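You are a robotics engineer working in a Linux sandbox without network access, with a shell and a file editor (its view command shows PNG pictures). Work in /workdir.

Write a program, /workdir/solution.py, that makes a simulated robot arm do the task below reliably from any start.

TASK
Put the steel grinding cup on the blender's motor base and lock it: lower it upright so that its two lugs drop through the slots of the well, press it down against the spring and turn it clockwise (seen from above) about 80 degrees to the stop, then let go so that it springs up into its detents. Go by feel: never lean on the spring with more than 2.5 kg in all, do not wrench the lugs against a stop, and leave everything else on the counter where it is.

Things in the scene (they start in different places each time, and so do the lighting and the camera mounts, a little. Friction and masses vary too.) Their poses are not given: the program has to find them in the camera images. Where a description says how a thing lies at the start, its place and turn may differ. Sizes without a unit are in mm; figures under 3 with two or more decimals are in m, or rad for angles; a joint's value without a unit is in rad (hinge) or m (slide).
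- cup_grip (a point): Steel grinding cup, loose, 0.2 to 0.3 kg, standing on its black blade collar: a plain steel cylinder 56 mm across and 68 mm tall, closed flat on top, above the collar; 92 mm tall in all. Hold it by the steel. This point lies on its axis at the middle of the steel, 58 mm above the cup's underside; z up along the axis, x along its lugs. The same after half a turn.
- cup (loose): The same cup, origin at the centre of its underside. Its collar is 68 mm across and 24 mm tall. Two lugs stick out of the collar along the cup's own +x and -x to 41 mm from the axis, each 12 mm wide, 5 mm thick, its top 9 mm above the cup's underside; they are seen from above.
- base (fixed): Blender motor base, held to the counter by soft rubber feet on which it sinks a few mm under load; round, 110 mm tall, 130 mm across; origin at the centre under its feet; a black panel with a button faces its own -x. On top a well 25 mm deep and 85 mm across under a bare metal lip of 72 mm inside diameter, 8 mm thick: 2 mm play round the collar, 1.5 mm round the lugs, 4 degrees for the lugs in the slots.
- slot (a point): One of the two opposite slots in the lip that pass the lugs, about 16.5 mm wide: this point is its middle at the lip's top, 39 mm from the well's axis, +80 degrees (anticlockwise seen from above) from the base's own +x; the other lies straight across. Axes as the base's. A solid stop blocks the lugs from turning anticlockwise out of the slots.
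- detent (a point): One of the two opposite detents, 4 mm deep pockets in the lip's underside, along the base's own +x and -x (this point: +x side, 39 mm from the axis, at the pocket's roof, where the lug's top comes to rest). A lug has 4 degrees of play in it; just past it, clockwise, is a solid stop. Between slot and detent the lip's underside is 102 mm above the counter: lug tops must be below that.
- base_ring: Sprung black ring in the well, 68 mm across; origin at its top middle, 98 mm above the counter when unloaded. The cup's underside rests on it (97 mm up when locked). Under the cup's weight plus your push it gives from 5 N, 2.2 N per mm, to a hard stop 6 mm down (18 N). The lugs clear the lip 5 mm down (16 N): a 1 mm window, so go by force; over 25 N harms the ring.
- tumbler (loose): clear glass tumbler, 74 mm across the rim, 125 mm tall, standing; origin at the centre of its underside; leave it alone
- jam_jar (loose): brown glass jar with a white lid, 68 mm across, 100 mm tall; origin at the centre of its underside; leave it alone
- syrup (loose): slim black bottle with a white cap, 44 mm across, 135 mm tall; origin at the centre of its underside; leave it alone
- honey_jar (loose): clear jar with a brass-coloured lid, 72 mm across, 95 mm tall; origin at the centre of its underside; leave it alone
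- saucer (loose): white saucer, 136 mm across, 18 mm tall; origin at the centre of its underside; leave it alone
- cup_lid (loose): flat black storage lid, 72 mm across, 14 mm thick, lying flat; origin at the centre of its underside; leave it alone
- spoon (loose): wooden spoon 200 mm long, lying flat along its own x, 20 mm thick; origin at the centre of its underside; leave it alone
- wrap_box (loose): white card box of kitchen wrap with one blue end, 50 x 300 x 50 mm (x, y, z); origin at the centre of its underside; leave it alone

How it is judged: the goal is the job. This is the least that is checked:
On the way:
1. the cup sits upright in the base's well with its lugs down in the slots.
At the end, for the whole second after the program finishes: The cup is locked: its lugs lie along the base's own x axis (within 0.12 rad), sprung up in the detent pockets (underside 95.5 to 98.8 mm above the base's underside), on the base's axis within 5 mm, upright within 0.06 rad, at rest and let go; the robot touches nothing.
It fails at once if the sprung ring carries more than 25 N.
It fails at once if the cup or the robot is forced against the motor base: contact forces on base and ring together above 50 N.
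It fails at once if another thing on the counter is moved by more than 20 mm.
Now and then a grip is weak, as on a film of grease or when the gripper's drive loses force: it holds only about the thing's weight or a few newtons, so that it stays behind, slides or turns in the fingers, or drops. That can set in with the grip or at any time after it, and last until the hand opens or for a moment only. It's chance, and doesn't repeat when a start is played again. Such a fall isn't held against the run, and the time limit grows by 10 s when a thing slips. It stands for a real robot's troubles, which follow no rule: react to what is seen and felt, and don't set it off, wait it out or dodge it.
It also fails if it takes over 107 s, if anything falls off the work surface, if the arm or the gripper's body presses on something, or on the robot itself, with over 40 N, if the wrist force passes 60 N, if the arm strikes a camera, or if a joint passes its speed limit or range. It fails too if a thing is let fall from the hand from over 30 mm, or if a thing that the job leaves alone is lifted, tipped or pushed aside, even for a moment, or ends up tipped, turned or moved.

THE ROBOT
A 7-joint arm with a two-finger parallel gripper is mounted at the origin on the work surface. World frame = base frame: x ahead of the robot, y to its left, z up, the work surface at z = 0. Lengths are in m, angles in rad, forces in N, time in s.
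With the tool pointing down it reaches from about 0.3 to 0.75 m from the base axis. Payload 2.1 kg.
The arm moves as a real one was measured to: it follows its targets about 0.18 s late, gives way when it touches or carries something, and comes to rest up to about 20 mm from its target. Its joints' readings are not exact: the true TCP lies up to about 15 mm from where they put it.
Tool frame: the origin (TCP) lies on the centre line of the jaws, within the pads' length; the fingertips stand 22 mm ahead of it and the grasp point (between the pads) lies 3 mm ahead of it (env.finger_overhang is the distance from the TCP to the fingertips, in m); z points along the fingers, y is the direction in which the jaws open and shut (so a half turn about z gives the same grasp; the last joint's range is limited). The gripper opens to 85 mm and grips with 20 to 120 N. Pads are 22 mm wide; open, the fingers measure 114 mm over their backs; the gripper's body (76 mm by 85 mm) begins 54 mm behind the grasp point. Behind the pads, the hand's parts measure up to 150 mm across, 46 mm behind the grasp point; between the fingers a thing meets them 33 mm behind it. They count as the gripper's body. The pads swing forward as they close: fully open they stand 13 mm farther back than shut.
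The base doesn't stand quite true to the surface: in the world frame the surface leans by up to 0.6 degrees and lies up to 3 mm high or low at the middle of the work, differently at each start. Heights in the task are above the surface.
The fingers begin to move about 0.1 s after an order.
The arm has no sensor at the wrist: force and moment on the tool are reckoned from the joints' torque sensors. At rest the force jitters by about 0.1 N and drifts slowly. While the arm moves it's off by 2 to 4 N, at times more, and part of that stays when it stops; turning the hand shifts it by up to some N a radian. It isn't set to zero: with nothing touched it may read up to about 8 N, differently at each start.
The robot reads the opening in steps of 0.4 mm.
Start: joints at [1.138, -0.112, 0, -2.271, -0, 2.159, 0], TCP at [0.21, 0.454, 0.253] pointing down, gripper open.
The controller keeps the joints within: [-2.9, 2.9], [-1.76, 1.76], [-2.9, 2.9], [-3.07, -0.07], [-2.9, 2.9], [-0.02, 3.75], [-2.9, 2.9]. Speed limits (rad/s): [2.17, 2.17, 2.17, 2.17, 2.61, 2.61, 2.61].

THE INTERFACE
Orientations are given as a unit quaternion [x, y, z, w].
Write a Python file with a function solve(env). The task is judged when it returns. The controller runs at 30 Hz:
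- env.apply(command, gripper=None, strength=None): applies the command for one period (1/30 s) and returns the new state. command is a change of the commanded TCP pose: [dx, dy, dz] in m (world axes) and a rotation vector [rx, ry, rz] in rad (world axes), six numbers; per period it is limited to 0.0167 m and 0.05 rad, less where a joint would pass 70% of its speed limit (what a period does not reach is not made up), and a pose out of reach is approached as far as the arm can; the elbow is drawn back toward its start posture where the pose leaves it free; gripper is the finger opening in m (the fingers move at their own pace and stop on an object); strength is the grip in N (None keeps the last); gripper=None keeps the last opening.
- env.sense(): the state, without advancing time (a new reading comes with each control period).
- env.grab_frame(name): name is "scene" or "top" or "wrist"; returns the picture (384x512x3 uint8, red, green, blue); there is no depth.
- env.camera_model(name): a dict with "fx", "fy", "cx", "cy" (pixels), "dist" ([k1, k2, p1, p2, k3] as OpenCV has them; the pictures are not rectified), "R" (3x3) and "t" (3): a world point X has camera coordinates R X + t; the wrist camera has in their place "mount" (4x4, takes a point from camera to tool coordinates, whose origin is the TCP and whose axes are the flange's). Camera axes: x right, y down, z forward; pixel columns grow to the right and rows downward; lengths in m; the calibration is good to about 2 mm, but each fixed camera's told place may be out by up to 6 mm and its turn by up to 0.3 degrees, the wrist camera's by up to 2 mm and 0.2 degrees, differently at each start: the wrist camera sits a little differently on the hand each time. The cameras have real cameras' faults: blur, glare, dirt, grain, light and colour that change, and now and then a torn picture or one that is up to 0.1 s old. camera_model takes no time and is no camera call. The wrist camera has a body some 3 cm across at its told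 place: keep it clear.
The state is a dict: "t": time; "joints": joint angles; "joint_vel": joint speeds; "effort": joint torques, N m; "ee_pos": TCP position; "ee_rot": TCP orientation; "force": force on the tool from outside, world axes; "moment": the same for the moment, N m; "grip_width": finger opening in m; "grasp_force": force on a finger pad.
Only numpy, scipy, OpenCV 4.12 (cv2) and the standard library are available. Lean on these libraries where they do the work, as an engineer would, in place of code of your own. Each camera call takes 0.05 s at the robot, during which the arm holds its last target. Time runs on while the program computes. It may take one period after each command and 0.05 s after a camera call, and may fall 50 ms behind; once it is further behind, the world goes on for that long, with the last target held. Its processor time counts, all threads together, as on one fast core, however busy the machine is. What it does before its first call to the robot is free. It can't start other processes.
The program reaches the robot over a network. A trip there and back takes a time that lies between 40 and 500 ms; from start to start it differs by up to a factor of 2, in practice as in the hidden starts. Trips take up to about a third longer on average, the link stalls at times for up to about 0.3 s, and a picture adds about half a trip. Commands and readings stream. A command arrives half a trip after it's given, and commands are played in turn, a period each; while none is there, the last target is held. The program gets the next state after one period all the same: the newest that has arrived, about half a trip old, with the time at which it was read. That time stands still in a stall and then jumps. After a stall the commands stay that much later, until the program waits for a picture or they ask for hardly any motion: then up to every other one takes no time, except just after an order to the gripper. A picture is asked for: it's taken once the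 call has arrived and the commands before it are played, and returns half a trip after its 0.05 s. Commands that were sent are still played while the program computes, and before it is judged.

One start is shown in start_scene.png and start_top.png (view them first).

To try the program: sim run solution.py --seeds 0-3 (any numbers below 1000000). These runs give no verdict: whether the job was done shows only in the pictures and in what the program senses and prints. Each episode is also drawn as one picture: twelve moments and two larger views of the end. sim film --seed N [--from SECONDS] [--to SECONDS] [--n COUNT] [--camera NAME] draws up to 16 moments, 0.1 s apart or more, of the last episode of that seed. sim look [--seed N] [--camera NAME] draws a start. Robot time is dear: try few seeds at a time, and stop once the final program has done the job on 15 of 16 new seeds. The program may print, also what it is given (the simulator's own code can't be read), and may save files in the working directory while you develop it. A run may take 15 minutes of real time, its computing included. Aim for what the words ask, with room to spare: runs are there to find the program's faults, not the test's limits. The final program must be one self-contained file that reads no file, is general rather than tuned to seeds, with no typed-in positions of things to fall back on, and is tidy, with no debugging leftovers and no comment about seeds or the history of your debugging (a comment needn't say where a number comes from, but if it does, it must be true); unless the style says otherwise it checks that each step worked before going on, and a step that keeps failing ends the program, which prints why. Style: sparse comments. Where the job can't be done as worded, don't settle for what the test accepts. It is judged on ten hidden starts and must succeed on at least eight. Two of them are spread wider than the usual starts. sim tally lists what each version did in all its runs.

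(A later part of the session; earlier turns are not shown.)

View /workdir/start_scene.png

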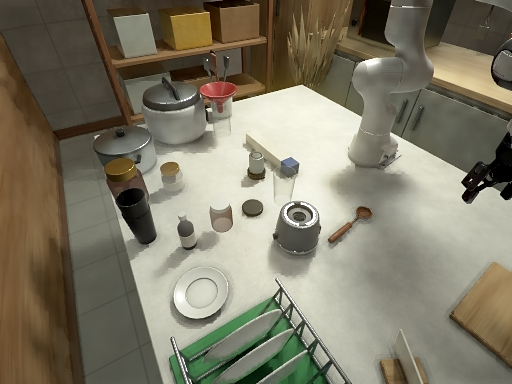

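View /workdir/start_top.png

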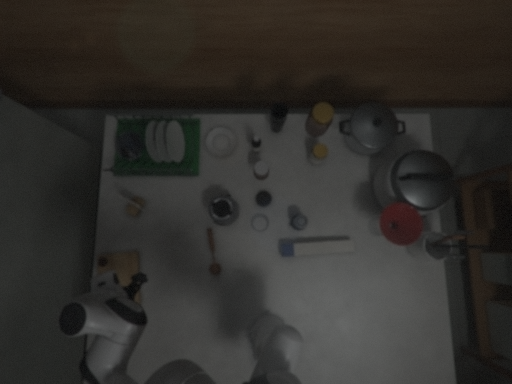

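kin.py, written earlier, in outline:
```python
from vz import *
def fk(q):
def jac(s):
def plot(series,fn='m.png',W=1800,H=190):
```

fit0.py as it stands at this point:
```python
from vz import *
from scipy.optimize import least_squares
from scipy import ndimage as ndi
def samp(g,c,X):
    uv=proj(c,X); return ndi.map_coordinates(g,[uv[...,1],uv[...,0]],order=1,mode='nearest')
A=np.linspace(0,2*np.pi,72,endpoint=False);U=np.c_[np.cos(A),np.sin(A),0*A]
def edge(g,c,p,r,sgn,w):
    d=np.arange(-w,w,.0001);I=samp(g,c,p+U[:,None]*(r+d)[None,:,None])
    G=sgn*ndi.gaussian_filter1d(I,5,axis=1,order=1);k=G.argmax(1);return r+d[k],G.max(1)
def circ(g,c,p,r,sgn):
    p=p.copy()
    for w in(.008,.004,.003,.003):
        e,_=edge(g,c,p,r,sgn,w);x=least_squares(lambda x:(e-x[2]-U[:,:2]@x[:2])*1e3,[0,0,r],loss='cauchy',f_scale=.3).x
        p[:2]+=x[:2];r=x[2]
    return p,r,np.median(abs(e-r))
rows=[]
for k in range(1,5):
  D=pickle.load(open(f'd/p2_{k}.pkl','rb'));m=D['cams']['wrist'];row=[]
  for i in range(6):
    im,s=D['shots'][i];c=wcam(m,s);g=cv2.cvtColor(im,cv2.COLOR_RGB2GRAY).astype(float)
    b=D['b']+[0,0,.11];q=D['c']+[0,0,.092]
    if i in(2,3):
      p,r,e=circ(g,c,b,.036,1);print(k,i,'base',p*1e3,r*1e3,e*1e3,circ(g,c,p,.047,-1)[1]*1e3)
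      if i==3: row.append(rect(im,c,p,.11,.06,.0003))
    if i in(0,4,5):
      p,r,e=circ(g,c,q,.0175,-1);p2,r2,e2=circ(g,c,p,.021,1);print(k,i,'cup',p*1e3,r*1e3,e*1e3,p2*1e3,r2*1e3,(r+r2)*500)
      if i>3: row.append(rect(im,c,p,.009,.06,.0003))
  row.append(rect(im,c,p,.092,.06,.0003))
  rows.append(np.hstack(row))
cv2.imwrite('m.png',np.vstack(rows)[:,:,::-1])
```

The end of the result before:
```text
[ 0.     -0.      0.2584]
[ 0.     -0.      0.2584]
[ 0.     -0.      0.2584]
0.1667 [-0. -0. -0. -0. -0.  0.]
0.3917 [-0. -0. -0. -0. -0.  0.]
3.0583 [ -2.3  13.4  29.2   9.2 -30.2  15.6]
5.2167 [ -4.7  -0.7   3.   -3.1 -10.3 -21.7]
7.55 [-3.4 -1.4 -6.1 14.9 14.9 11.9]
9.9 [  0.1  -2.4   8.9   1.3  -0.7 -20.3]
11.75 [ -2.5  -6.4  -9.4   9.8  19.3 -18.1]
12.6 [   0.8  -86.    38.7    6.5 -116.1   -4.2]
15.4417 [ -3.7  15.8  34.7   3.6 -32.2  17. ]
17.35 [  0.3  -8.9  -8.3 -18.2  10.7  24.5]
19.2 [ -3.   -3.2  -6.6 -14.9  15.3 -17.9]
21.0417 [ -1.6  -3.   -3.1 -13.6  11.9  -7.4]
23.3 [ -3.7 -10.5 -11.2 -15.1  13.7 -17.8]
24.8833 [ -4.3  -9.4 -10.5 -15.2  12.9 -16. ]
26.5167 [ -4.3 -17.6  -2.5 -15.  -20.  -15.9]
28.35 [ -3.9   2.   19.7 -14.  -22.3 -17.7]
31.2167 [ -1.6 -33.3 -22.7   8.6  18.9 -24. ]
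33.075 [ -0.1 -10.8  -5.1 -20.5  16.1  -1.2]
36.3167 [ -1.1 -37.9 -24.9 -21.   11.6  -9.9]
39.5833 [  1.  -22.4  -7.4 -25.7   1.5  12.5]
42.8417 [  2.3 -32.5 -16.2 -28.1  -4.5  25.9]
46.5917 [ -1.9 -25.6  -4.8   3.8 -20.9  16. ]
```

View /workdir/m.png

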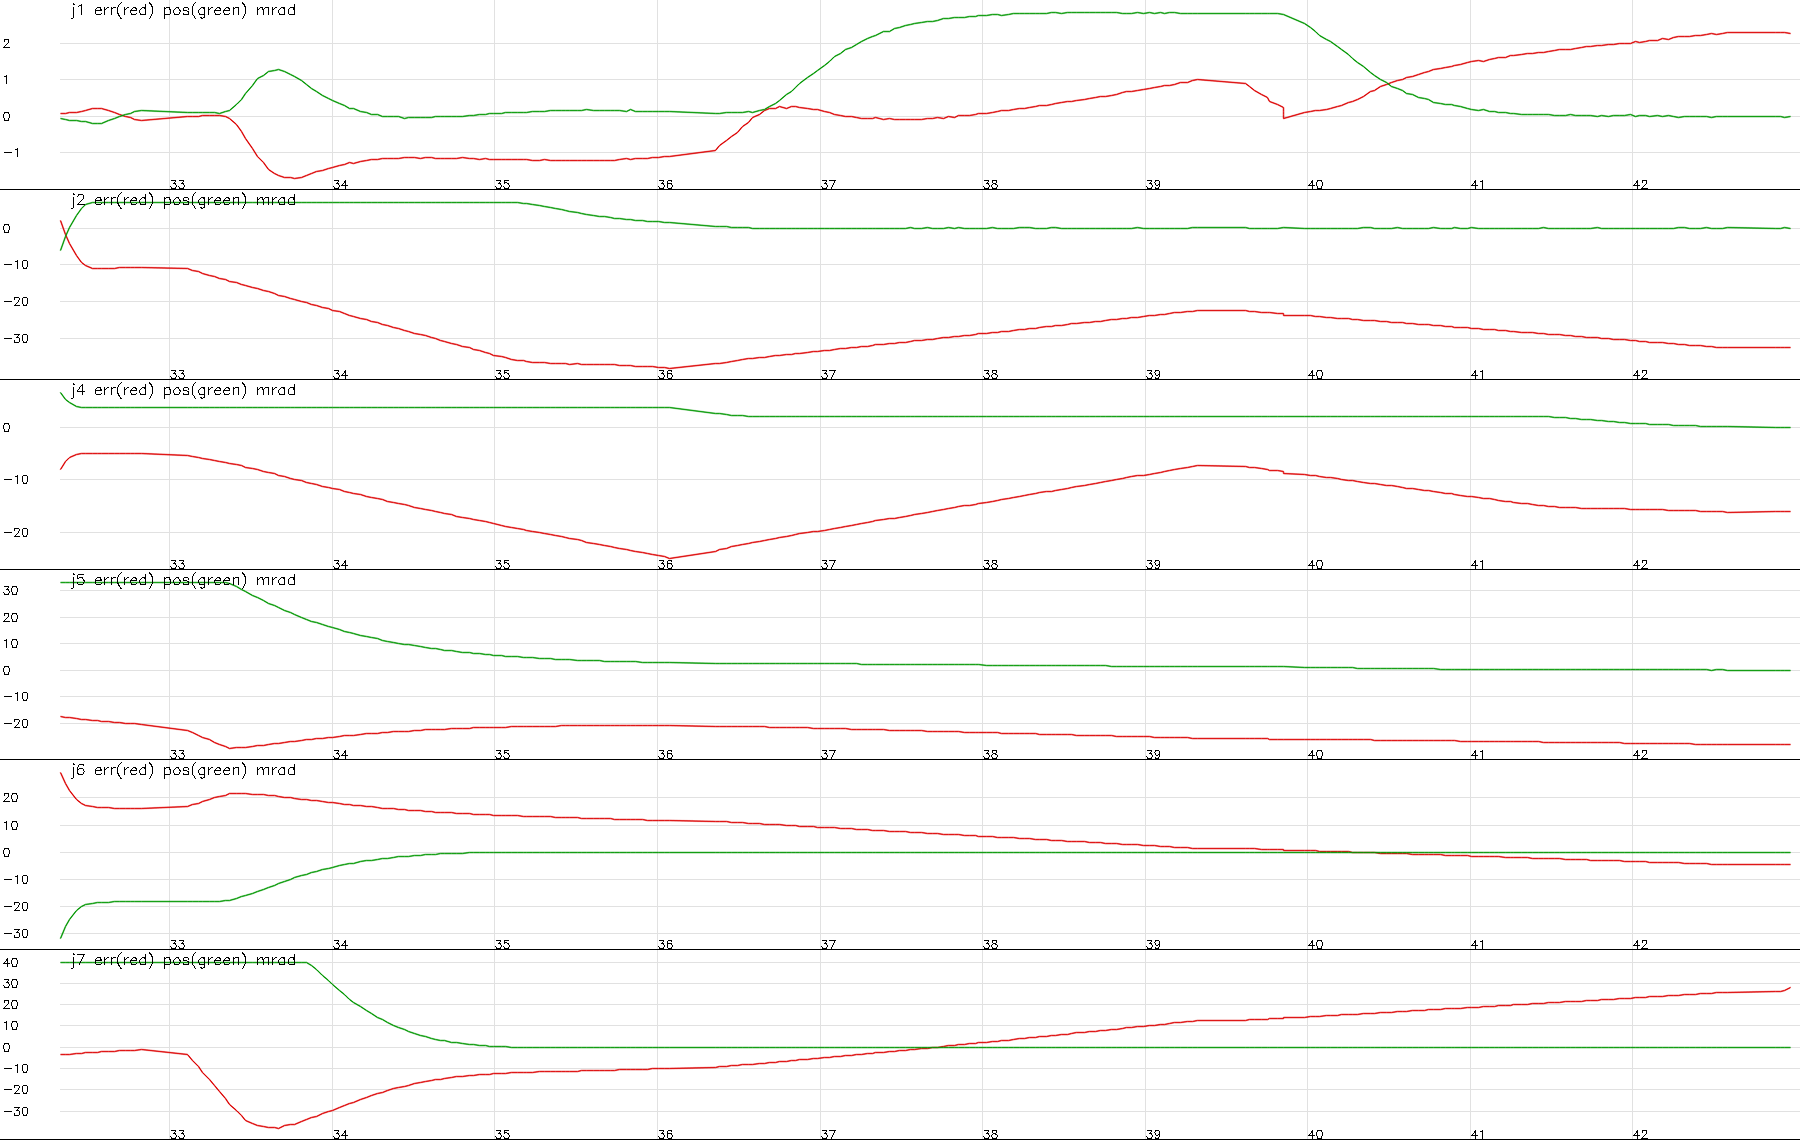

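```bash
cd /workdir; cat > probe4.py <<'E'
def solve(env):
    s=env.sense();P=np.array(s['ee_pos']); R=Rot.from_quat(s['ee_rot'])
    def step(dp=np.zeros(3),dr=np.zeros(3),**k):
        nonlocal P,R,s
        P=P+dp;R=Rot.from_rotvec(dr)*R;s=env.apply(np.r_[dp,dr],**k)
    def move(p,r,T,w=18):
        n=int(T*30); dp=np.array(p)-P; dr=(r*R.inv()).as_rotvec()
        u=np.linspace(0,1,n+1); u=np.diff(u*u*u*(10-15*u+6*u*u))
        for k in list(u)+[0]*w: step(dp*k,dr*k)
    def servo(p,r,T,A,B,N):
        d0=np.zeros(6);E=[]
        for i in range(int(T*30)):
            e=p-s['ee_pos'];er=(r*Rot.from_quat(s['ee_rot']).inv()).as_rotvec();E.append(np.r_[e*1e3,er*57.3])
            ph=2*np.pi*i/N;c,sn=np.cos(ph),np.sin(ph)
            d=np.array([A*c,A*sn,.6*A*sn,B*c,B*sn,B*c])*min(1,i/4,(int(T*30)-1-i)/6)
            step(e/30+(d-d0)[:3],er/30+(d-d0)[3:]);d0=d
        E=np.array(E);print(A,B,N,E[0],E[30:30+N].mean(0),E[-20:-20+N].mean(0),'sd',E[-20:-8].std(0))
    h=np.array([.55,.1,.2]);move([.55,.1,.3],down(1.138),2,0);move(h,down(1.3),1,30)
    for A,B,N in[(.003,.01,6),(.005,.015,6),(.008,.02,6),(.005,.015,10),(.008,.025,4)]:
        for d in([.002,.002,0],[0,0,0]): servo(h+d,down(1.3+d[0]*5),2.5,A,B,N)
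E
cat lib3.py probe4.py rec.py > t.py; sim run t.py --seeds 2 | tee o.txt; cat > a2.py <<'E'
from kin import *
import sys
D=pickle.load(open(sys.argv[1],'rb'));L=D['log'];t=np.array([s['t'] for _,_,s in L]);k=(t>float(sys.argv[2]))&(t<float(sys.argv[3]))
G=lambda n:np.array([s[n] for _,_,s in L])[k];p=G('ee_pos')*1e3;r=(Rot.from_quat(G('ee_rot'))*Rot.from_euler('x',np.pi)).as_euler('zxy')*57.3;t=t[k]
F=G('force');M=G('moment')
plot([('x y',t,(p[:,:2]-p[-1,:2]).T),('z',t,[p[:,2]]),('tilt x y',t,r[:,1:].T),('yaw',t,[r[:,0]]),('Fxy',t,F[:,:2].T),('Fz',t,[F[:,2]]),('Mxy',t,M[:,:2].T),('Mz',t,[M[:,2]])],H=170)
E
python3 a2.py $(grep -o 'd/r_.*pkl' o.txt) 4 40
```

View /workdir/m.png

```text
seed 2: ran (30.52 s)
  peaks (forces smoothed over 0.04 s; joint_speed as a share of its limit): {'wrist_N': 1.37, 'joint_speed': 0.35}
  printed:
    6.4 0.003 0.01 6 [ 3.0362  1.6054  3.8416  0.5488 -0.913   1.4818] [-0.5581 -0.1658  3.2438 -0.1296 -0.2025  0.3562] [-1.5258 -1.2392  0.9446 -0.4995  0.0924 -0.0169] sd [0.0318 0.1847 0.1794 0.0339 0.0119 0.0201]
    8.9 0.003 0.01 6 [-3.5324 -3.2216  0.2729 -0.5924  0.1405 -0.6483] [-2.1309 -0.7656 -0.0806 -0.2623  0.1143 -0.7805] [-0.0693  0.1008 -0.0641 -0.0758  0.0075 -0.2276] sd [0.169  0.1472 0.0195 0.0136 0.0088 0.068 ]
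    11.4 0.005 0.015 6 [ 2.5702  2.3803 -0.0267 -0.0344 -0.0274  0.631 ] [ 3.0816  2.2076 -0.5918  0.0911 -0.0163  0.7092] [ 2.3872  0.8045 -1.6961  0.0398  0.1018  0.4642] sd [0.1531 0.2286 0.1233 0.0068 0.0142 0.0398]
    13.9 0.005 0.015 6 [ 0.1243 -1.4955 -2.0054  0.0105  0.1189 -0.3315] [-0.1727 -0.0108 -1.0716 -0.005   0.0661 -0.3164] [-0.1815  0.542   0.1828 -0.0532  0.0029 -0.0663] sd [0.0832 0.1884 0.1301 0.0149 0.006  0.046 ]
    16.4 0.008 0.02 6 [ 1.8552  2.0605  0.5117 -0.123  -0.0169  0.666 ] [ 0.2268  0.2344  0.4117 -0.3528 -0.0299  0.6096] [-0.6534 -0.8703  0.6118 -0.4266 -0.0695  0.3622] sd [0.2573 0.3117 0.2576 0.0085 0.0486 0.0346]
    18.9 0.008 0.02 6 [-2.4512 -3.1018  0.7855 -0.383  -0.0994 -0.2455] [-1.9224 -1.3847  1.0039 -0.2551 -0.0638 -0.0314] [-0.5319  0.5173  0.4728 -0.1872  0.0302  0.2785] sd [0.3508 0.3155 0.2273 0.0099 0.0478 0.0394]
    21.4 0.005 0.015 10 [ 2.36    2.4041 -0.546  -0.2074 -0.0014  0.8954] [ 2.2005  0.9226 -1.2655 -0.2685  0.1028  0.4861] [ 1.7248 -0.2474 -1.903  -0.2788  0.1002  0.0883] sd [0.2454 0.3857 0.2154 0.0069 0.022  0.032 ]
    23.9 0.005 0.015 10 [-1.1539 -2.0988 -1.3506 -0.2429  0.058  -0.5499] [-1.4004 -0.9073  0.3213 -0.0823 -0.0278 -0.2393] [-1.3357 -0.0744  0.9484 -0.0284 -0.0642  0.1096] sd [0.173  0.447  0.2302 0.0057 0.0253 0.0538]
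    26.4 0.008 0.025 4 [ 0.6015  2.1301  0.9898 -0.0299 -0.0605  0.7479] [ 0.6298  1.35    0.2563 -0.0485 -0.0835  0.5484] [ 1.2012 -0.2332 -0.223  -0.0469 -0.2041  0.7059] sd [0.1311 0.1155 0.055  0.0074 0.03   0.044 ]
    28.9 0.008 0.025 4 [-0.5268 -2.5727 -0.2079 -0.0274 -0.2508  0.3456] [-0.8355 -1.3448  0.2009 -0.0438 -0.2131  0.3854] [-0.2438 -0.6525  0.5075 -0.0711 -0.3317  0.669 ] sd [0.1511 0.0746 0.0505 0.0076 0.0293 0.0402]
    d/r_52161.pkl
seed 2 drawn, picture: /workdir/pics/film_7_2.png
1 run
```

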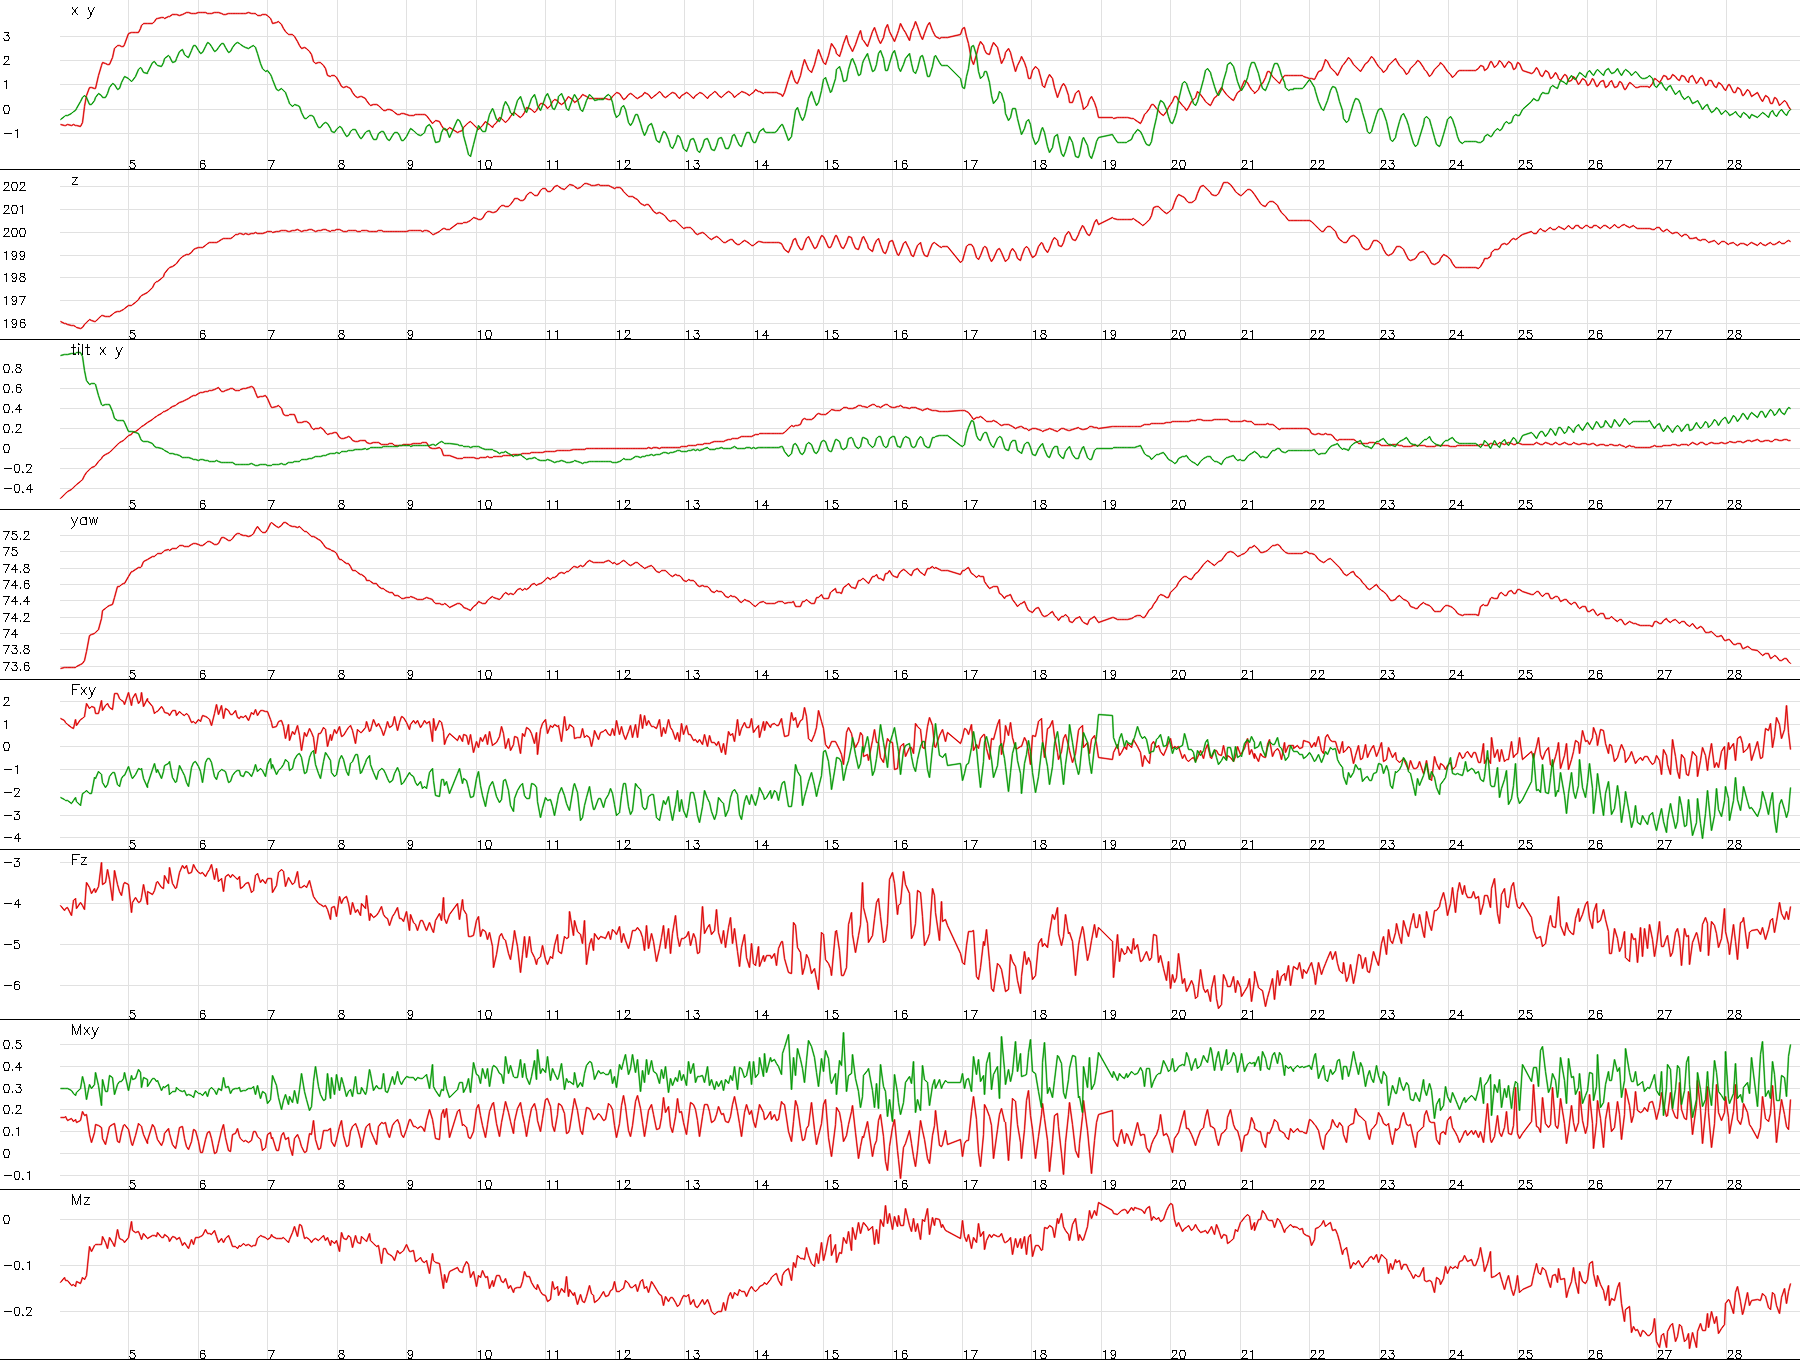

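```bash
cd /workdir; cat > a3.py <<'E'
from kin import *
D=pickle.load(open('d/r_14979.pkl','rb'));L=D['log'];C=cmds(D)
t=np.array([s['t'] for _,_,s in L]);Q=np.array([s['joints'] for _,_,s in L]);V=np.array([s['joint_vel'] for _,_,s in L])
Kq=np.array([40,30,50,25,35,25,10.]);Kx=np.array([750,750,750,15,15,15.])
def tau(off):
  out=[]
  for i,(_,_,s) in enumerate(L):
    P,R=C[max(0,i-5)];J=jac(s);e=np.r_[P-s['ee_pos'],(R*Rot.from_quat(s['ee_rot']).inv()).as_rotvec()];dq=np.linalg.pinv(J)@e
    Jf=jac(dict(s,ee_pos=s['ee_pos']+[0,0,off]));out.append(Jf.T@(Kx*(Jf@dq))+Kq*dq)
  return np.array(out)
T=tau(.1514);k=t>15
plot([('j%d tau(red) vel(green)'%(j+1),t[k],[np.clip(T[k,j],-4,4),np.clip(V[k,j]*200,-1,1)]) for j in range(7)])
E
python3 a3.py
```

View /workdir/m.png

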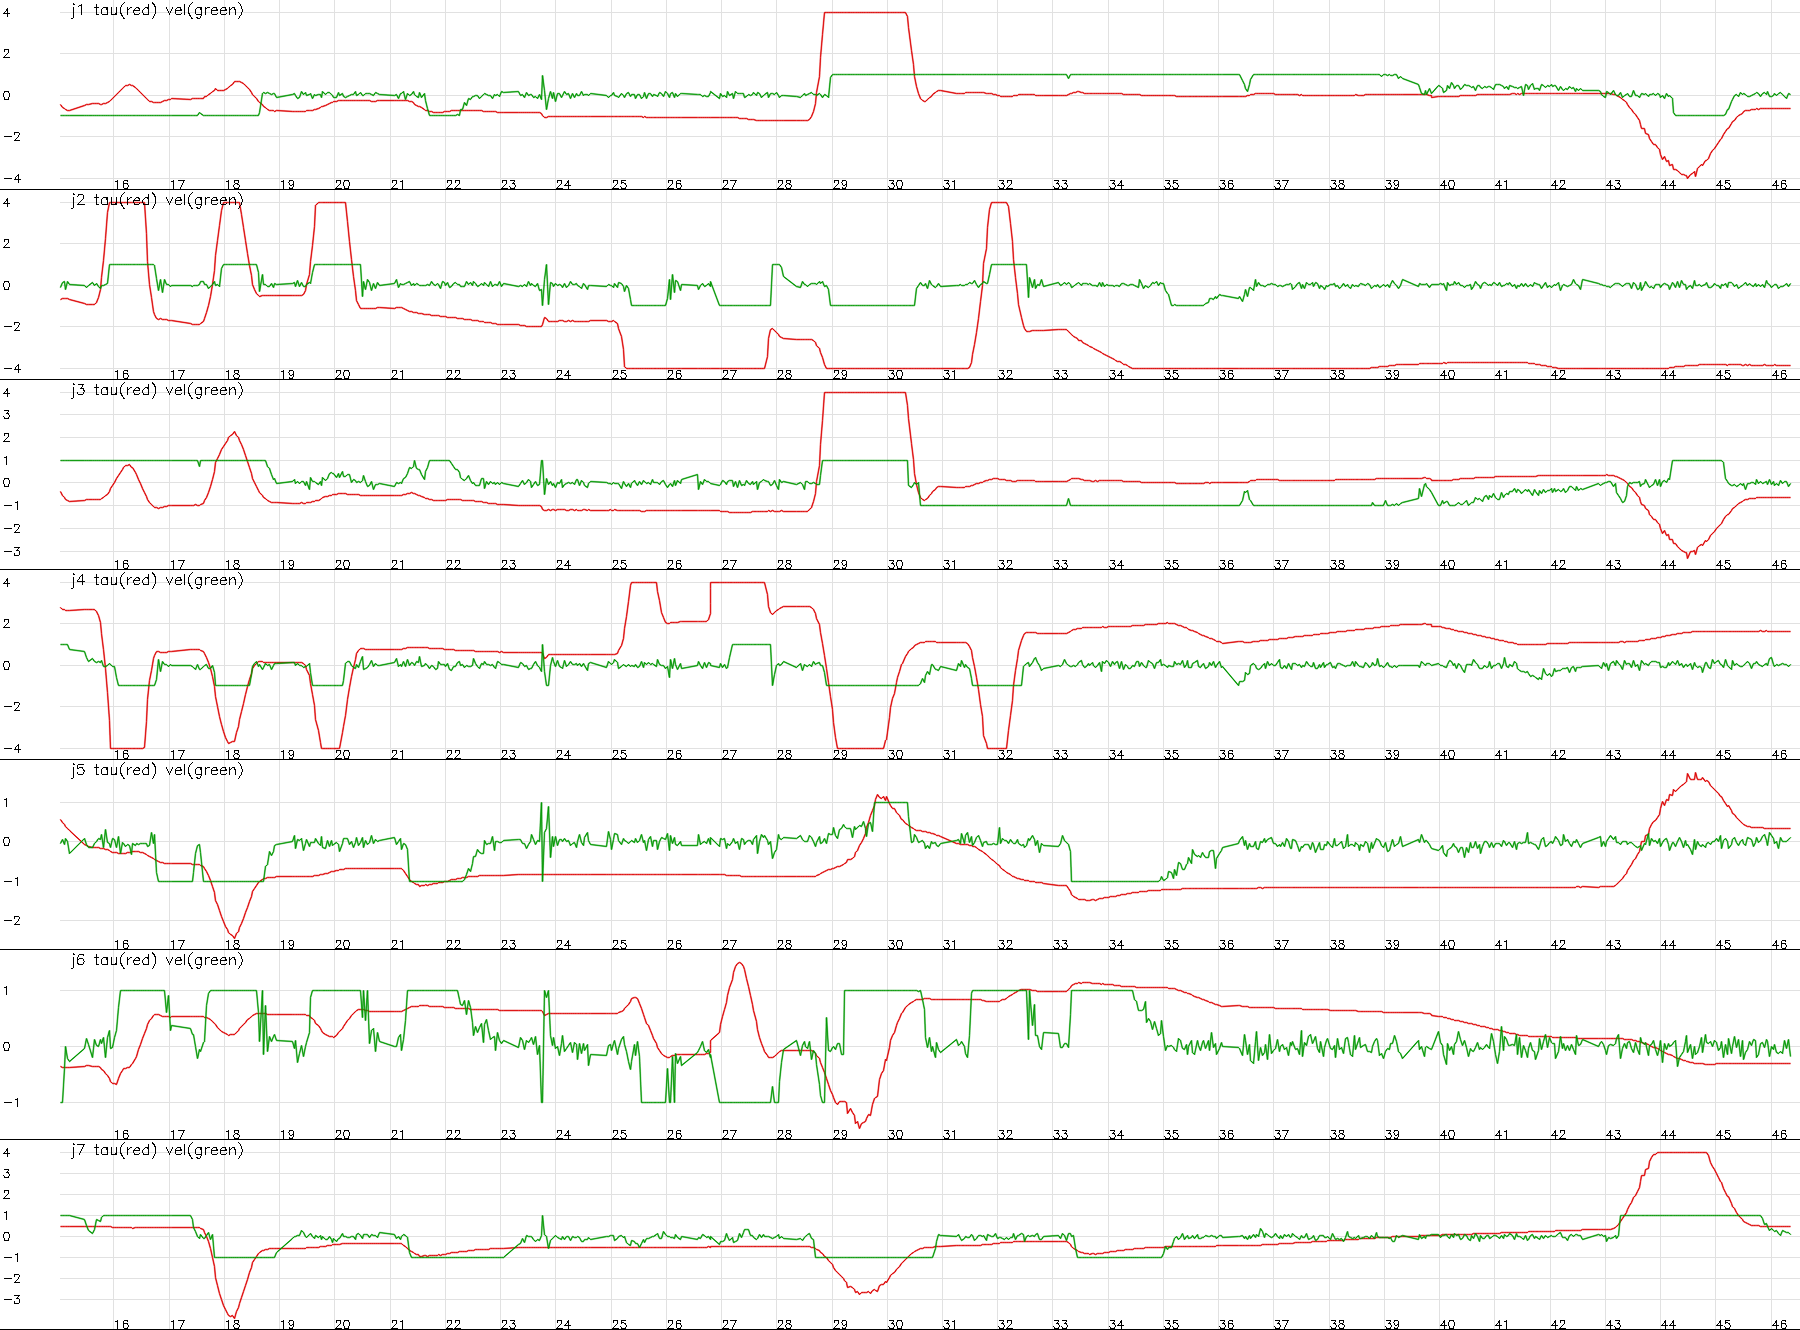

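```bash
cd /workdir; cat > vision.py <<'E'
"""Put the grinding cup on the blender's motor base and lock it."""
import cv2
import numpy as np
from scipy import ndimage
from scipy.optimize import least_squares
from scipy.spatial.transform import Rotation

DEG = np.pi / 180
DT = 1 / 30
UP = np.array([0.0, 0.0, 1.0])

CUP_HEIGHT = 0.092
BAND_RADIUS, BAND_HALF = 0.0182, 0.0021  # the dark ring on the cup's top
COLLAR_RADIUS, COLLAR_HEIGHT = 0.034, 0.024
LUG_REACH, LUG_HALF, LUG_BOTTOM, LUG_TOP = 0.041, 0.006, 0.004, 0.009
LIP_HEIGHT, LIP_RADIUS, SLOT_HALF = 0.110, 0.036, 12 * DEG

# Height of the top face, and its brightness against the radius in mm.
BASE_LOOK = (LIP_HEIGHT, [0, 34, 38, 45, 49, 53], [0, 0, 1, 1, 0.5, 0.5])
CUP_LOOK = (CUP_HEIGHT, [0, 15, 18.5, 22, 26], [1, 1, 0, 1, 1])
GAMMA = 2.2


def radial(angle):
    return np.stack([np.cos(angle), np.sin(angle), np.zeros_like(angle)], -1)


def wrap(angle, period=2 * np.pi):
    return (angle + period / 2) % period - period / 2


class View:
    """A grey picture, and the camera that took it as a 4x4 pose in some z-up frame."""

    def __init__(self, grey, model, pose):
        self.grey, self.model, self.pose = grey, model, pose
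        self.eye = pose[:3, 3]

    def sample(self, points):
        m = self.model
        local = (points - self.eye) @ self.pose[:3, :3]
        x, y = local[..., 0] / local[..., 2], local[..., 1] / local[..., 2]
        k1, k2, p1, p2, k3 = m["dist"]
        r2 = np.minimum(x * x + y * y, 1.5)
        gain = 1 + r2 * (k1 + r2 * (k2 + r2 * k3))
        u = m["fx"] * (x * gain + 2 * p1 * x * y + p2 * (r2 + 2 * x * x)) + m["cx"]
        v = m["fy"] * (y * gain + p1 * (r2 + 2 * y * y) + 2 * p2 * x * y) + m["cy"]
        return ndimage.map_coordinates(self.grey, [v, u], order=1, mode="nearest")

    def match(self, look, xs, ys, z):
        """Correlation with a round pattern at height z, on a 2 mm grid."""
        _, radii, levels = look
        x, y = np.meshgrid(xs, ys)
        flat = self.sample(np.stack([x, y, np.full_like(x, z)], -1))
        span = 2.0 * np.arange(-(radii[-1] // 2), radii[-1] // 2 + 1)
        radius = np.hypot(*np.meshgrid(span, span))
        disc = (radius <= radii[-1]) / np.sum(radius <= radii[-1])
        pattern = np.interp(radius, radii, levels)
        pattern -= np.sum(pattern * disc)
        pattern /= np.sqrt(np.sum(pattern ** 2 * disc))
        spread = cv2.filter2D(flat ** 2, -1, disc) - cv2.filter2D(flat, -1, disc) ** 2
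        return cv2.filter2D(flat, -1, pattern * disc) / np.sqrt(np.maximum(spread, 0) + 9)

    def spot(self, look, near, reach):
        """The best match of a pattern within reach of a point."""
        pad = look[1][-1] // 2
        span = 0.002 * np.arange(-pad - round(reach / 0.002), pad + round(reach / 0.002) + 1)
        score = self.match(look, near[0] + span, near[1] + span, near[2])[pad:-pad, pad:-pad]
        j, i = np.unravel_index(score.argmax(), score.shape)
        return near + [span[pad + i], span[pad + j], 0]

    def rise(self, points, normals, reach):
        """Offsets along the normals, and the rise in brightness (per mm) at each."""
        offsets = np.arange(-reach, reach + 1e-6, 1e-4)
        wide = np.arange(-15, len(offsets) + 15) * 1e-4 - reach
        light = (self.sample(points[:, None] + normals[:, None] * wide[:, None]) / 255) ** GAMMA
        slope = 10 * ndimage.gaussian_filter1d(light, 5, axis=1, order=1)[:, 15:-15]
        return offsets, slope / (light.mean(1, keepdims=True) + 0.002)


def candidates(views, look, count=4):
    """Places on the counter where the views agree on a pattern, best first."""
    xs, ys = np.arange(0.24, 0.82, 0.002), np.arange(-0.56, 0.56, 0.002)
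    total = sum(cv2.dilate(np.maximum(v.match(look, xs, ys, look[0]), 0) ** 2, np.ones((7, 7)))
                for v in views)
    total = cv2.GaussianBlur(total, (0, 0), 2)
    distance = np.hypot(*np.meshgrid(xs, ys))
    total[(distance < 0.28) | (distance > 0.79)] = 0
    places = []
    for _ in range(count):
        j, i = np.unravel_index(total.argmax(), total.shape)
        places.append(np.array([xs[i], ys[j], look[0], total.max()]))
        cv2.circle(total, (int(i), int(j)), 25, 0, -1)
    return places


def fit_circle(view, centre, radius, angles, edge, free_height=True):
    """Fit a level circle of known radius; returns its centre and the share of it that fits."""
    out = radial(angles)
    for reach in (0.005, 0.003, 0.002):
        offsets, strength = edge(centre + radius * out, out, reach)
        found = offsets[strength.argmax(1)] * 1e3
        seen = strength.max(1) > 0.08
        design = np.c_[out[:, :2], np.full(len(out), float(free_height))]
        fit = least_squares(lambda p: (design @ p - found) * seen, np.zeros(3), loss="cauchy", f_scale=0.4)
        dx, dy, grow = fit.x * 1e-3
        centre = view.eye + (centre + [dx, dy, 0] - view.eye) * radius / (radius + grow * free_height)
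    return centre, np.mean(seen & (np.abs(fit.fun) < 0.6))


def fit_cup_top(view, near, reach):
    """The middle of the cup's top, or None."""
    def band(points, out, reach):
        offsets, outer = view.rise(points + BAND_HALF * out, out, reach)
        _, inner = view.rise(points - BAND_HALF * out, out, reach)
        return offsets, np.sqrt(np.maximum(outer, 0) * np.maximum(-inner, 0))

    best, best_share = None, 0.6
    for dz in (0, 0.012, -0.012):
        guess = view.eye + (near - view.eye) * (1 - dz / (view.eye[2] - near[2]))
        top, share = fit_circle(view, view.spot(CUP_LOOK, guess, reach), BAND_RADIUS,
                                np.arange(0, 360, 5) * DEG, band)
        if share > best_share and abs(top[2] - near[2]) < 0.03:
            best, best_share = top, share
        if best_share > 0.85:
            break
    fit_cup_top.share=best_share
    return best


def dark_sector(view, centre, radii, half):
    """Angles round a point, and how clearly a dark sector of that half width lies at each."""
    angles = np.arange(0, 360, 0.5) * DEG
    ring = view.sample(centre + radial(angles)[:, None] * np.linspace(*radii, 6)[:, None])
    slope = ndimage.gaussian_filter1d(np.log(ring + 8).mean(1), 3, order=1, mode="wrap")
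    shift = round(half / (0.5 * DEG))
    return angles, np.sqrt(np.maximum(np.roll(slope, -shift), 0) * np.maximum(-np.roll(slope, shift), 0))


def fit_well(view, near, reach):
    """The middle of the lip's top and the direction of the slots, or None."""
    centre, share = fit_circle(view, view.spot(BASE_LOOK, near, reach), LIP_RADIUS,
                               np.arange(0, 360, 3) * DEG, view.rise)
    angles, clarity = dark_sector(view, centre, (0.038, 0.043), SLOT_HALF)
    both = np.sqrt(clarity[:360] * clarity[360:])
    fit_well.q=(share,both.max())
    if share < 0.5 or both.max() < 0.015 or abs(centre[2] - near[2]) > 0.03:
        return None
    return centre, angles[both.argmax()]
E
cat > a4.py <<'E'
exec(open('vision.py').read())
import pickle,time
np.set_printoptions(precision=4,suppress=True,linewidth=200)
def mk(im,m,s=None):
    g=cv2.cvtColor(im,cv2.COLOR_RGB2GRAY).astype(float);T=np.eye(4)
    if s is None: T[:3,:3]=m['R'].T;T[:3,3]=-m['R'].T@m['t'];return View(g,m,T)
    T[:3,:3]=Rotation.from_quat(s['ee_rot']).as_matrix();T[:3,3]=s['ee_pos'];return View(g,m,T@m['mount'])
H={'ee_rot':[1,0,0,0],'ee_pos':[0,0,0]}
if __name__=='__main__':
  for k in range(1,5):
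    D=pickle.load(open(f'd/p2_{k}.pkl','rb'));m=D['cams']['wrist'];V=[mk(im,m,s) for im,s in D['shots']];F=[mk(D[n],D['cams'][n]) for n in('scene','top')]
    t=time.time()
    for L in(BASE_LOOK,CUP_LOOK): print(*candidates([V[0],V[2]]+F,L,3),'|',*candidates(F,L,2))
    print(time.time()-t)
    for GAMMA in(1,2.2):
      t=time.time()
      print(fit_well(V[3],D['b']+[0,0,.11],.02),fit_well.q,[(fit_cup_top(V[i],D['c']+[0,0,.092],.02),fit_cup_top.share) for i in(4,5)],time.time()-t)
  D=pickle.load(open('d/r_14979.pkl','rb'));m=D['cams']['wrist']
  for GAMMA in(1,1.5,2.2):
    for i in(4,5,6): print(fit_well(mk(D['shots'][i][0],m,D['shots'][i][1]),np.array([.47,.105,.11]),.02),fit_well.q)
    for i in(13,14,15):
      v=mk(D['shots'][i][0],m,H);top=fit_cup_top(v,np.array([0,0,.024]),.01);p=top+[-.039,.003-.0065,-.085]
      o,a=v.rise(p[None]+[0,.006,0],np.array([[0,1.,0]]),.005);o,b=v.rise(p[None]-[0,.006,0],np.array([[0,-1.,0]]),.005);o,c=v.rise(p[None]+[-.002,0,-.003],np.array([[-1.,0,0]]),.005)
      print(GAMMA,i,top*1e3,fit_cup_top.share,12+(o[a.argmax()]+o[b.argmax()])*1e3,o[c.argmax()]*1e3)
E
python3 a4.py
```

```text
[ 0.624  -0.148   0.11    1.3921] [ 0.39   -0.096   0.11    0.8148] [0.452  0.27   0.11   0.7221] | [ 0.622  -0.148   0.11    1.2098] [0.59   0.116  0.11   0.6855]
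[0.446  0.288  0.092  0.6645] [0.722 0.168 0.092 0.243] [0.524  0.558  0.092  0.1864] | [0.446  0.288  0.092  0.6552] [0.722  0.168  0.092  0.2033]
0.43182897567749023
(array([ 0.6294, -0.1658,  0.1145]), np.float64(0.9075712110370514)) (np.float64(0.8833333333333333), np.float64(0.11651353002884278)) [(array([0.4637, 0.2814, 0.101 ]), np.float64(1.0)), (array([0.4616, 0.2831, 0.1014]), np.float64(1.0))] 0.02373480796813965
(array([ 0.6289, -0.1657,  0.1173]), np.float64(0.9075712110370514)) (np.float64(0.8416666666666667), np.float64(0.1096007569204498)) [(array([0.4637, 0.2814, 0.101 ]), np.float64(1.0)), (array([0.4615, 0.2832, 0.1017]), np.float64(1.0))] 0.021538734436035156
[0.468  0.104  0.11   1.7473] [0.546  0.032  0.11   0.6916] [ 0.724  -0.142   0.11    0.6652] | [0.46   0.116  0.11   1.1834] [0.612  0.096  0.11   0.6226]
[ 0.586  -0.268   0.092   0.6636] [0.77   0.156  0.092  0.1735] [0.746 0.248 0.092 0.169] | [ 0.576  -0.24    0.092   0.5885] [0.386  0.246  0.092  0.1444]
0.4067118167877197
(array([0.4697, 0.1027, 0.1156]), np.float64(1.413716694115407)) (np.float64(0.9333333333333333), np.float64(0.1525219567893638)) [(array([ 0.5782, -0.2607,  0.1014]), np.float64(1.0)), (array([ 0.5778, -0.2592,  0.101 ]), np.float64(1.0))] 0.02396416664123535
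(array([0.4688, 0.1028, 0.1192]), np.float64(1.413716694115407)) (np.float64(0.8916666666666667), np.float64(0.14044868412760111)) [(array([ 0.5781, -0.2607,  0.1015]), np.float64(1.0)), (array([ 0.5778, -0.2592,  0.1011]), np.float64(1.0))] 0.022936582565307617
[ 0.626  -0.18    0.11    1.4984] [ 0.378  -0.126   0.11    0.7894] [0.562  0.08   0.11   0.6827] | [ 0.624  -0.176   0.11    1.2707] [0.562  0.08   0.11   0.6827]
[0.554  0.222  0.092  0.7606] [0.326  0.078  0.092  0.1714] [0.24   0.558  0.092  0.1697] | [0.554  0.222  0.092  0.7289] [0.24   0.558  0.092  0.1697]
0.4052731990814209
(array([ 0.6279, -0.19  ,  0.1145]), np.float64(1.8413223608540177)) (np.float64(0.8416666666666667), np.float64(0.17452081766415867)) [(array([0.5651, 0.2125, 0.0994]), np.float64(1.0)), (array([0.563 , 0.2149, 0.1004]), np.float64(1.0))] 0.024106502532958984
(array([ 0.627 , -0.1897,  0.1191]), np.float64(1.8413223608540177)) (np.float64(0.8916666666666667), np.float64(0.15280560962531411)) [(array([0.5651, 0.2125, 0.0994]), np.float64(1.0)), (array([0.563 , 0.2149, 0.1004]), np.float64(1.0))] 0.021237850189208984
[ 0.604  -0.138   0.11    1.4797] [0.576  0.098  0.11   0.7902] [0.51   0.026  0.11   0.6839] | [ 0.598  -0.134   0.11    1.2962] [0.574  0.092  0.11   0.7119]
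[0.636  0.07   0.092  0.8971] [0.36   0.21   0.092  0.1647] [0.666  0.328  0.092  0.1535] | [0.614  0.082  0.092  0.8355] [0.36   0.21   0.092  0.1545]
0.41373467445373535
(array([ 0.6104, -0.1433,  0.1178]), np.float64(0.8901179185171081)) (np.float64(0.8333333333333334), np.float64(0.1817001652936758)) [(array([0.629 , 0.0754, 0.1021]), np.float64(1.0)), (array([0.6279, 0.0776, 0.1019]), np.float64(1.0))] 0.023440837860107422
(array([ 0.6096, -0.1432,  0.1213]), np.float64(0.8901179185171081)) (np.float64(0.825), np.float64(0.16898495386240092)) [(array([0.629 , 0.0754, 0.1022]), np.float64(1.0)), (array([0.6279, 0.0776, 0.102 ]), np.float64(1.0))] 0.022217988967895508
(array([0.4706, 0.1025, 0.1157]), np.float64(1.4049900478554354)) (np.float64(0.8583333333333333), np.float64(0.1354441621565998))
(array([0.4703, 0.1061, 0.1148]), np.float64(1.4049900478554354)) (np.float64(0.8666666666666667), np.float64(0.163465265538405))
(array([0.4691, 0.1075, 0.116 ]), np.float64(1.4049900478554354)) (np.float64(0.85), np.float64(0.15761756672147081))
1 13 [ 1.3548 -1.5201 22.583 ] 0.9722222222222222 17.00000000000004 -0.6999999999999889
1 14 [ 1.4859 -1.5658 22.3565] 1.0 12.000000000000027 -5.0
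1 15 [ 1.496  -1.5684 22.4436] 1.0 10.400000000000022 -5.0
(array([0.4697, 0.1027, 0.1184]), np.float64(1.4049900478554354)) (np.float64(0.8666666666666667), np.float64(0.1301549465459188))
(array([0.47  , 0.1055, 0.1174]), np.float64(1.4049900478554354)) (np.float64(0.8583333333333333), np.float64(0.15405059391244944))
(array([0.4689, 0.107 , 0.1174]), np.float64(1.4049900478554354)) (np.float64(0.8583333333333333), np.float64(0.15040325619539818))
1.5 13 [ 1.3947 -1.5172 22.5193] 0.9861111111111112 17.10000000000004 -0.19999999999998752
1.5 14 [ 1.5274 -1.5611 22.3016] 1.0 12.000000000000027 -5.0
1.5 15 [ 1.5053 -1.558  22.4283] 1.0 10.400000000000022 -5.0
(array([0.469 , 0.1028, 0.1209]), np.float64(1.4049900478554354)) (np.float64(0.825), np.float64(0.12384053349873632))
(array([0.4698, 0.1049, 0.1193]), np.float64(1.4049900478554354)) (np.float64(0.8583333333333333), np.float64(0.14605886456376388))
(array([0.4687, 0.1065, 0.1187]), np.float64(1.4049900478554354)) (np.float64(0.85), np.float64(0.14397272295601332))
2.2 13 [ 1.4423 -1.529  22.4506] 1.0 17.20000000000004 0.6000000000000146
2.2 14 [ 1.5113 -1.5477 22.2932] 1.0 12.000000000000027 0.6000000000000146
2.2 15 [ 1.5392 -1.5549 22.4026] 1.0 12.700000000000028 -5.0
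```

```bash
cd /workdir; python3 - <<'E'
s=open('vision.py').read()
s=s.replace("np.ones((7, 7))","np.ones((13, 13))").replace("(0, 0), 2)\n    distance","(0, 0), 4)\n    distance").replace("np.array([xs[i], ys[j], look[0], total.max()])","np.array([xs[i], ys[j], look[0]])")
s+='''

def match_lug(view, foot, yaw, reach):
    """Look for a lug pointing along yaw from a cup's underside; returns its clarity and its tip."""
    cell = 0.00025
    along, across = radial(np.array(yaw)), radial(np.array(yaw + np.pi / 2))
    pad = 40
    span = cell * np.arange(-pad - round(reach / cell), pad + round(reach / cell) + 1)
    origin = foot + LUG_REACH * along + LUG_TOP * UP
    patch = view.sample(origin + span[:, None, None] * along + span[None, :, None] * across)
    patch = ((patch + 25) / 255) ** 1.5
    patch_level = ndimage.uniform_filter(patch, 25)
    tip = ndimage.gaussian_filter(patch, (2.5, 8), order=(1, 0)) / patch_level
    side = ndimage.gaussian_filter(patch, (5, 2.5), order=(0, 1)) / patch_level
    half = round(LUG_HALF / cell)
    edges = np.maximum([tip, np.roll(side, (12, -half), (0, 1)), -np.roll(side, (12, half), (0, 1))], 0)
    score = np.cbrt(edges.prod(0))[pad:-pad, pad:-pad]
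    i, j = np.unravel_index(score.argmax(), score.shape)
    seen = origin + span[pad + i] * along + span[pad + j] * across
    # The outline's end is the lug's lower edge, a little farther along the line of sight.
    deeper = (seen - view.eye) * (LUG_TOP - LUG_BOTTOM) / (view.eye[2] - seen[2])
    return score.max(), seen + (deeper @ along) * along


def find_lug(view, foot, spread):
    """The tip of the lug on the camera's side of the cup, or None."""
    facing = np.arctan2(*(view.eye - foot)[1::-1])
    yaws = facing + np.arange(-spread, spread + 1, 10) * DEG
    _, tip = max((match_lug(view, foot, yaw, 0.005) for yaw in yaws), key=lambda m: m[0])
    clarity, tip = match_lug(view, foot, np.arctan2(*(tip - foot)[1::-1]), 0.005)
    find_lug.q=clarity
    return tip if clarity > 0.02 else None
'''
open('vision.py','w').write(s)
E
cat > a5.py <<'E'
__name__='x'
exec(open('a4.py').read())
for k in range(1,5):
    D=pickle.load(open(f'd/p2_{k}.pkl','rb'));m=D['cams']['wrist'];V=[mk(im,m,s) for im,s in D['shots']]
    for i in(4,5):
        top=fit_cup_top(V[i],D['c']+[0,0,.092],.02);f=top-CUP_HEIGHT*UP;t=time.time();tip=find_lug(V[i],f,90);t=time.time()-t
        print(k,i,(tip-f)*1e3,np.degrees(np.arctan2(*(f-tip)[1::-1])),find_lug.q,t,np.array([match_lug(V[i],f,y*DEG,.005)[0] for y in range(90,271,10)]).round(3))
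D=pickle.load(open('d/r_14979.pkl','rb'));m=D['cams']['wrist']
for i in(12,13,14,15,16,18):
    v=mk(D['shots'][i][0],m,H);top=fit_cup_top(v,np.array([0,0,.024]),.01);f=top-CUP_HEIGHT*UP;tip=find_lug(v,f,20);print(i,top*1e3,tip is not None and (tip-f)*1e3,find_lug.q)
E
python3 a5.py
```

```text
1 4 [-37.1961  -9.4209   9.    ] 14.21277585515351 0.055389389113431046 0.04417562484741211 [0.033 0.028 0.024 0.012 0.011 0.011 0.01  0.003 0.001 0.032 0.055 0.054 0.023 0.011 0.011 0.012 0.013 0.019 0.02 ]
1 5 [-35.5176  -8.5341   9.    ] 13.510766484077113 0.05245487501032838 0.04903292655944824 [0.026 0.017 0.016 0.007 0.009 0.01  0.007 0.002 0.001 0.029 0.051 0.056 0.023 0.008 0.009 0.008 0.01  0.015 0.019]
2 4 [-35.6152 -18.1571   9.    ] 27.013055138910808 0.05696266496095871 0.035562753677368164 [0.006 0.01  0.014 0.014 0.012 0.011 0.012 0.017 0.017 0.013 0.017 0.06  0.056 0.034 0.02  0.018 0.023 0.03  0.039]
2 5 [-36.3855 -17.8482   9.    ] 26.12936260623243 0.05750921009329331 0.036365509033203125 [0.022 0.02  0.012 0.012 0.011 0.009 0.01  0.012 0.012 0.007 0.016 0.063 0.054 0.042 0.004 0.018 0.029 0.03  0.044]
3 4 [-33.7254 -14.8284   9.    ] 23.7341490797747 0.06758707635576182 0.035817623138427734 [0.013 0.014 0.016 0.012 0.006 0.009 0.006 0.012 0.017 0.008 0.022 0.066 0.068 0.023 0.009 0.017 0.022 0.028 0.033]
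3 5 [-33.4542 -14.2712   9.    ] 23.102577937958394 0.07187549660917876 0.03275465965270996 [0.023 0.015 0.013 0.01  0.004 0.008 0.004 0.017 0.016 0.015 0.032 0.071 0.074 0.023 0.006 0.015 0.019 0.018 0.047]
4 4 [-35.1379 -16.0166   9.    ] 24.504523975252912 0.06885113180790038 0.033913612365722656 [0.005 0.015 0.019 0.017 0.009 0.009 0.012 0.009 0.011 0.011 0.023 0.069 0.067 0.019 0.022 0.024 0.021 0.025 0.035]
4 5 [-34.8525 -15.5757   9.    ] 24.080027438497858 0.0722949213725143 0.03372669219970703 [0.027 0.021 0.014 0.013 0.008 0.008 0.006 0.01  0.011 0.004 0.024 0.073 0.071 0.022 0.011 0.015 0.025 0.028 0.046]
12 [ 1.5852  1.7685 21.8136] [-40.0582   0.4604   9.    ] 0.07184342550130093
13 [ 1.4423 -1.529  22.4506] [-40.1981   3.0359   9.    ] 0.07030049784281271
14 [ 1.5113 -1.5477 22.2932] [-40.1563   3.5407   9.    ] 0.10899985112122929
15 [ 1.5392 -1.5549 22.4026] [-40.6672   3.5787   9.    ] 0.16384631512380707
16 [ 1.294  -1.6079 22.7721] [-36.2893   3.5498   9.    ] 0.06037077199398254
18 [ 1.4177 -1.6439 22.6738] [-40.3771  -7.996    9.    ] 0.06261737442149165
```

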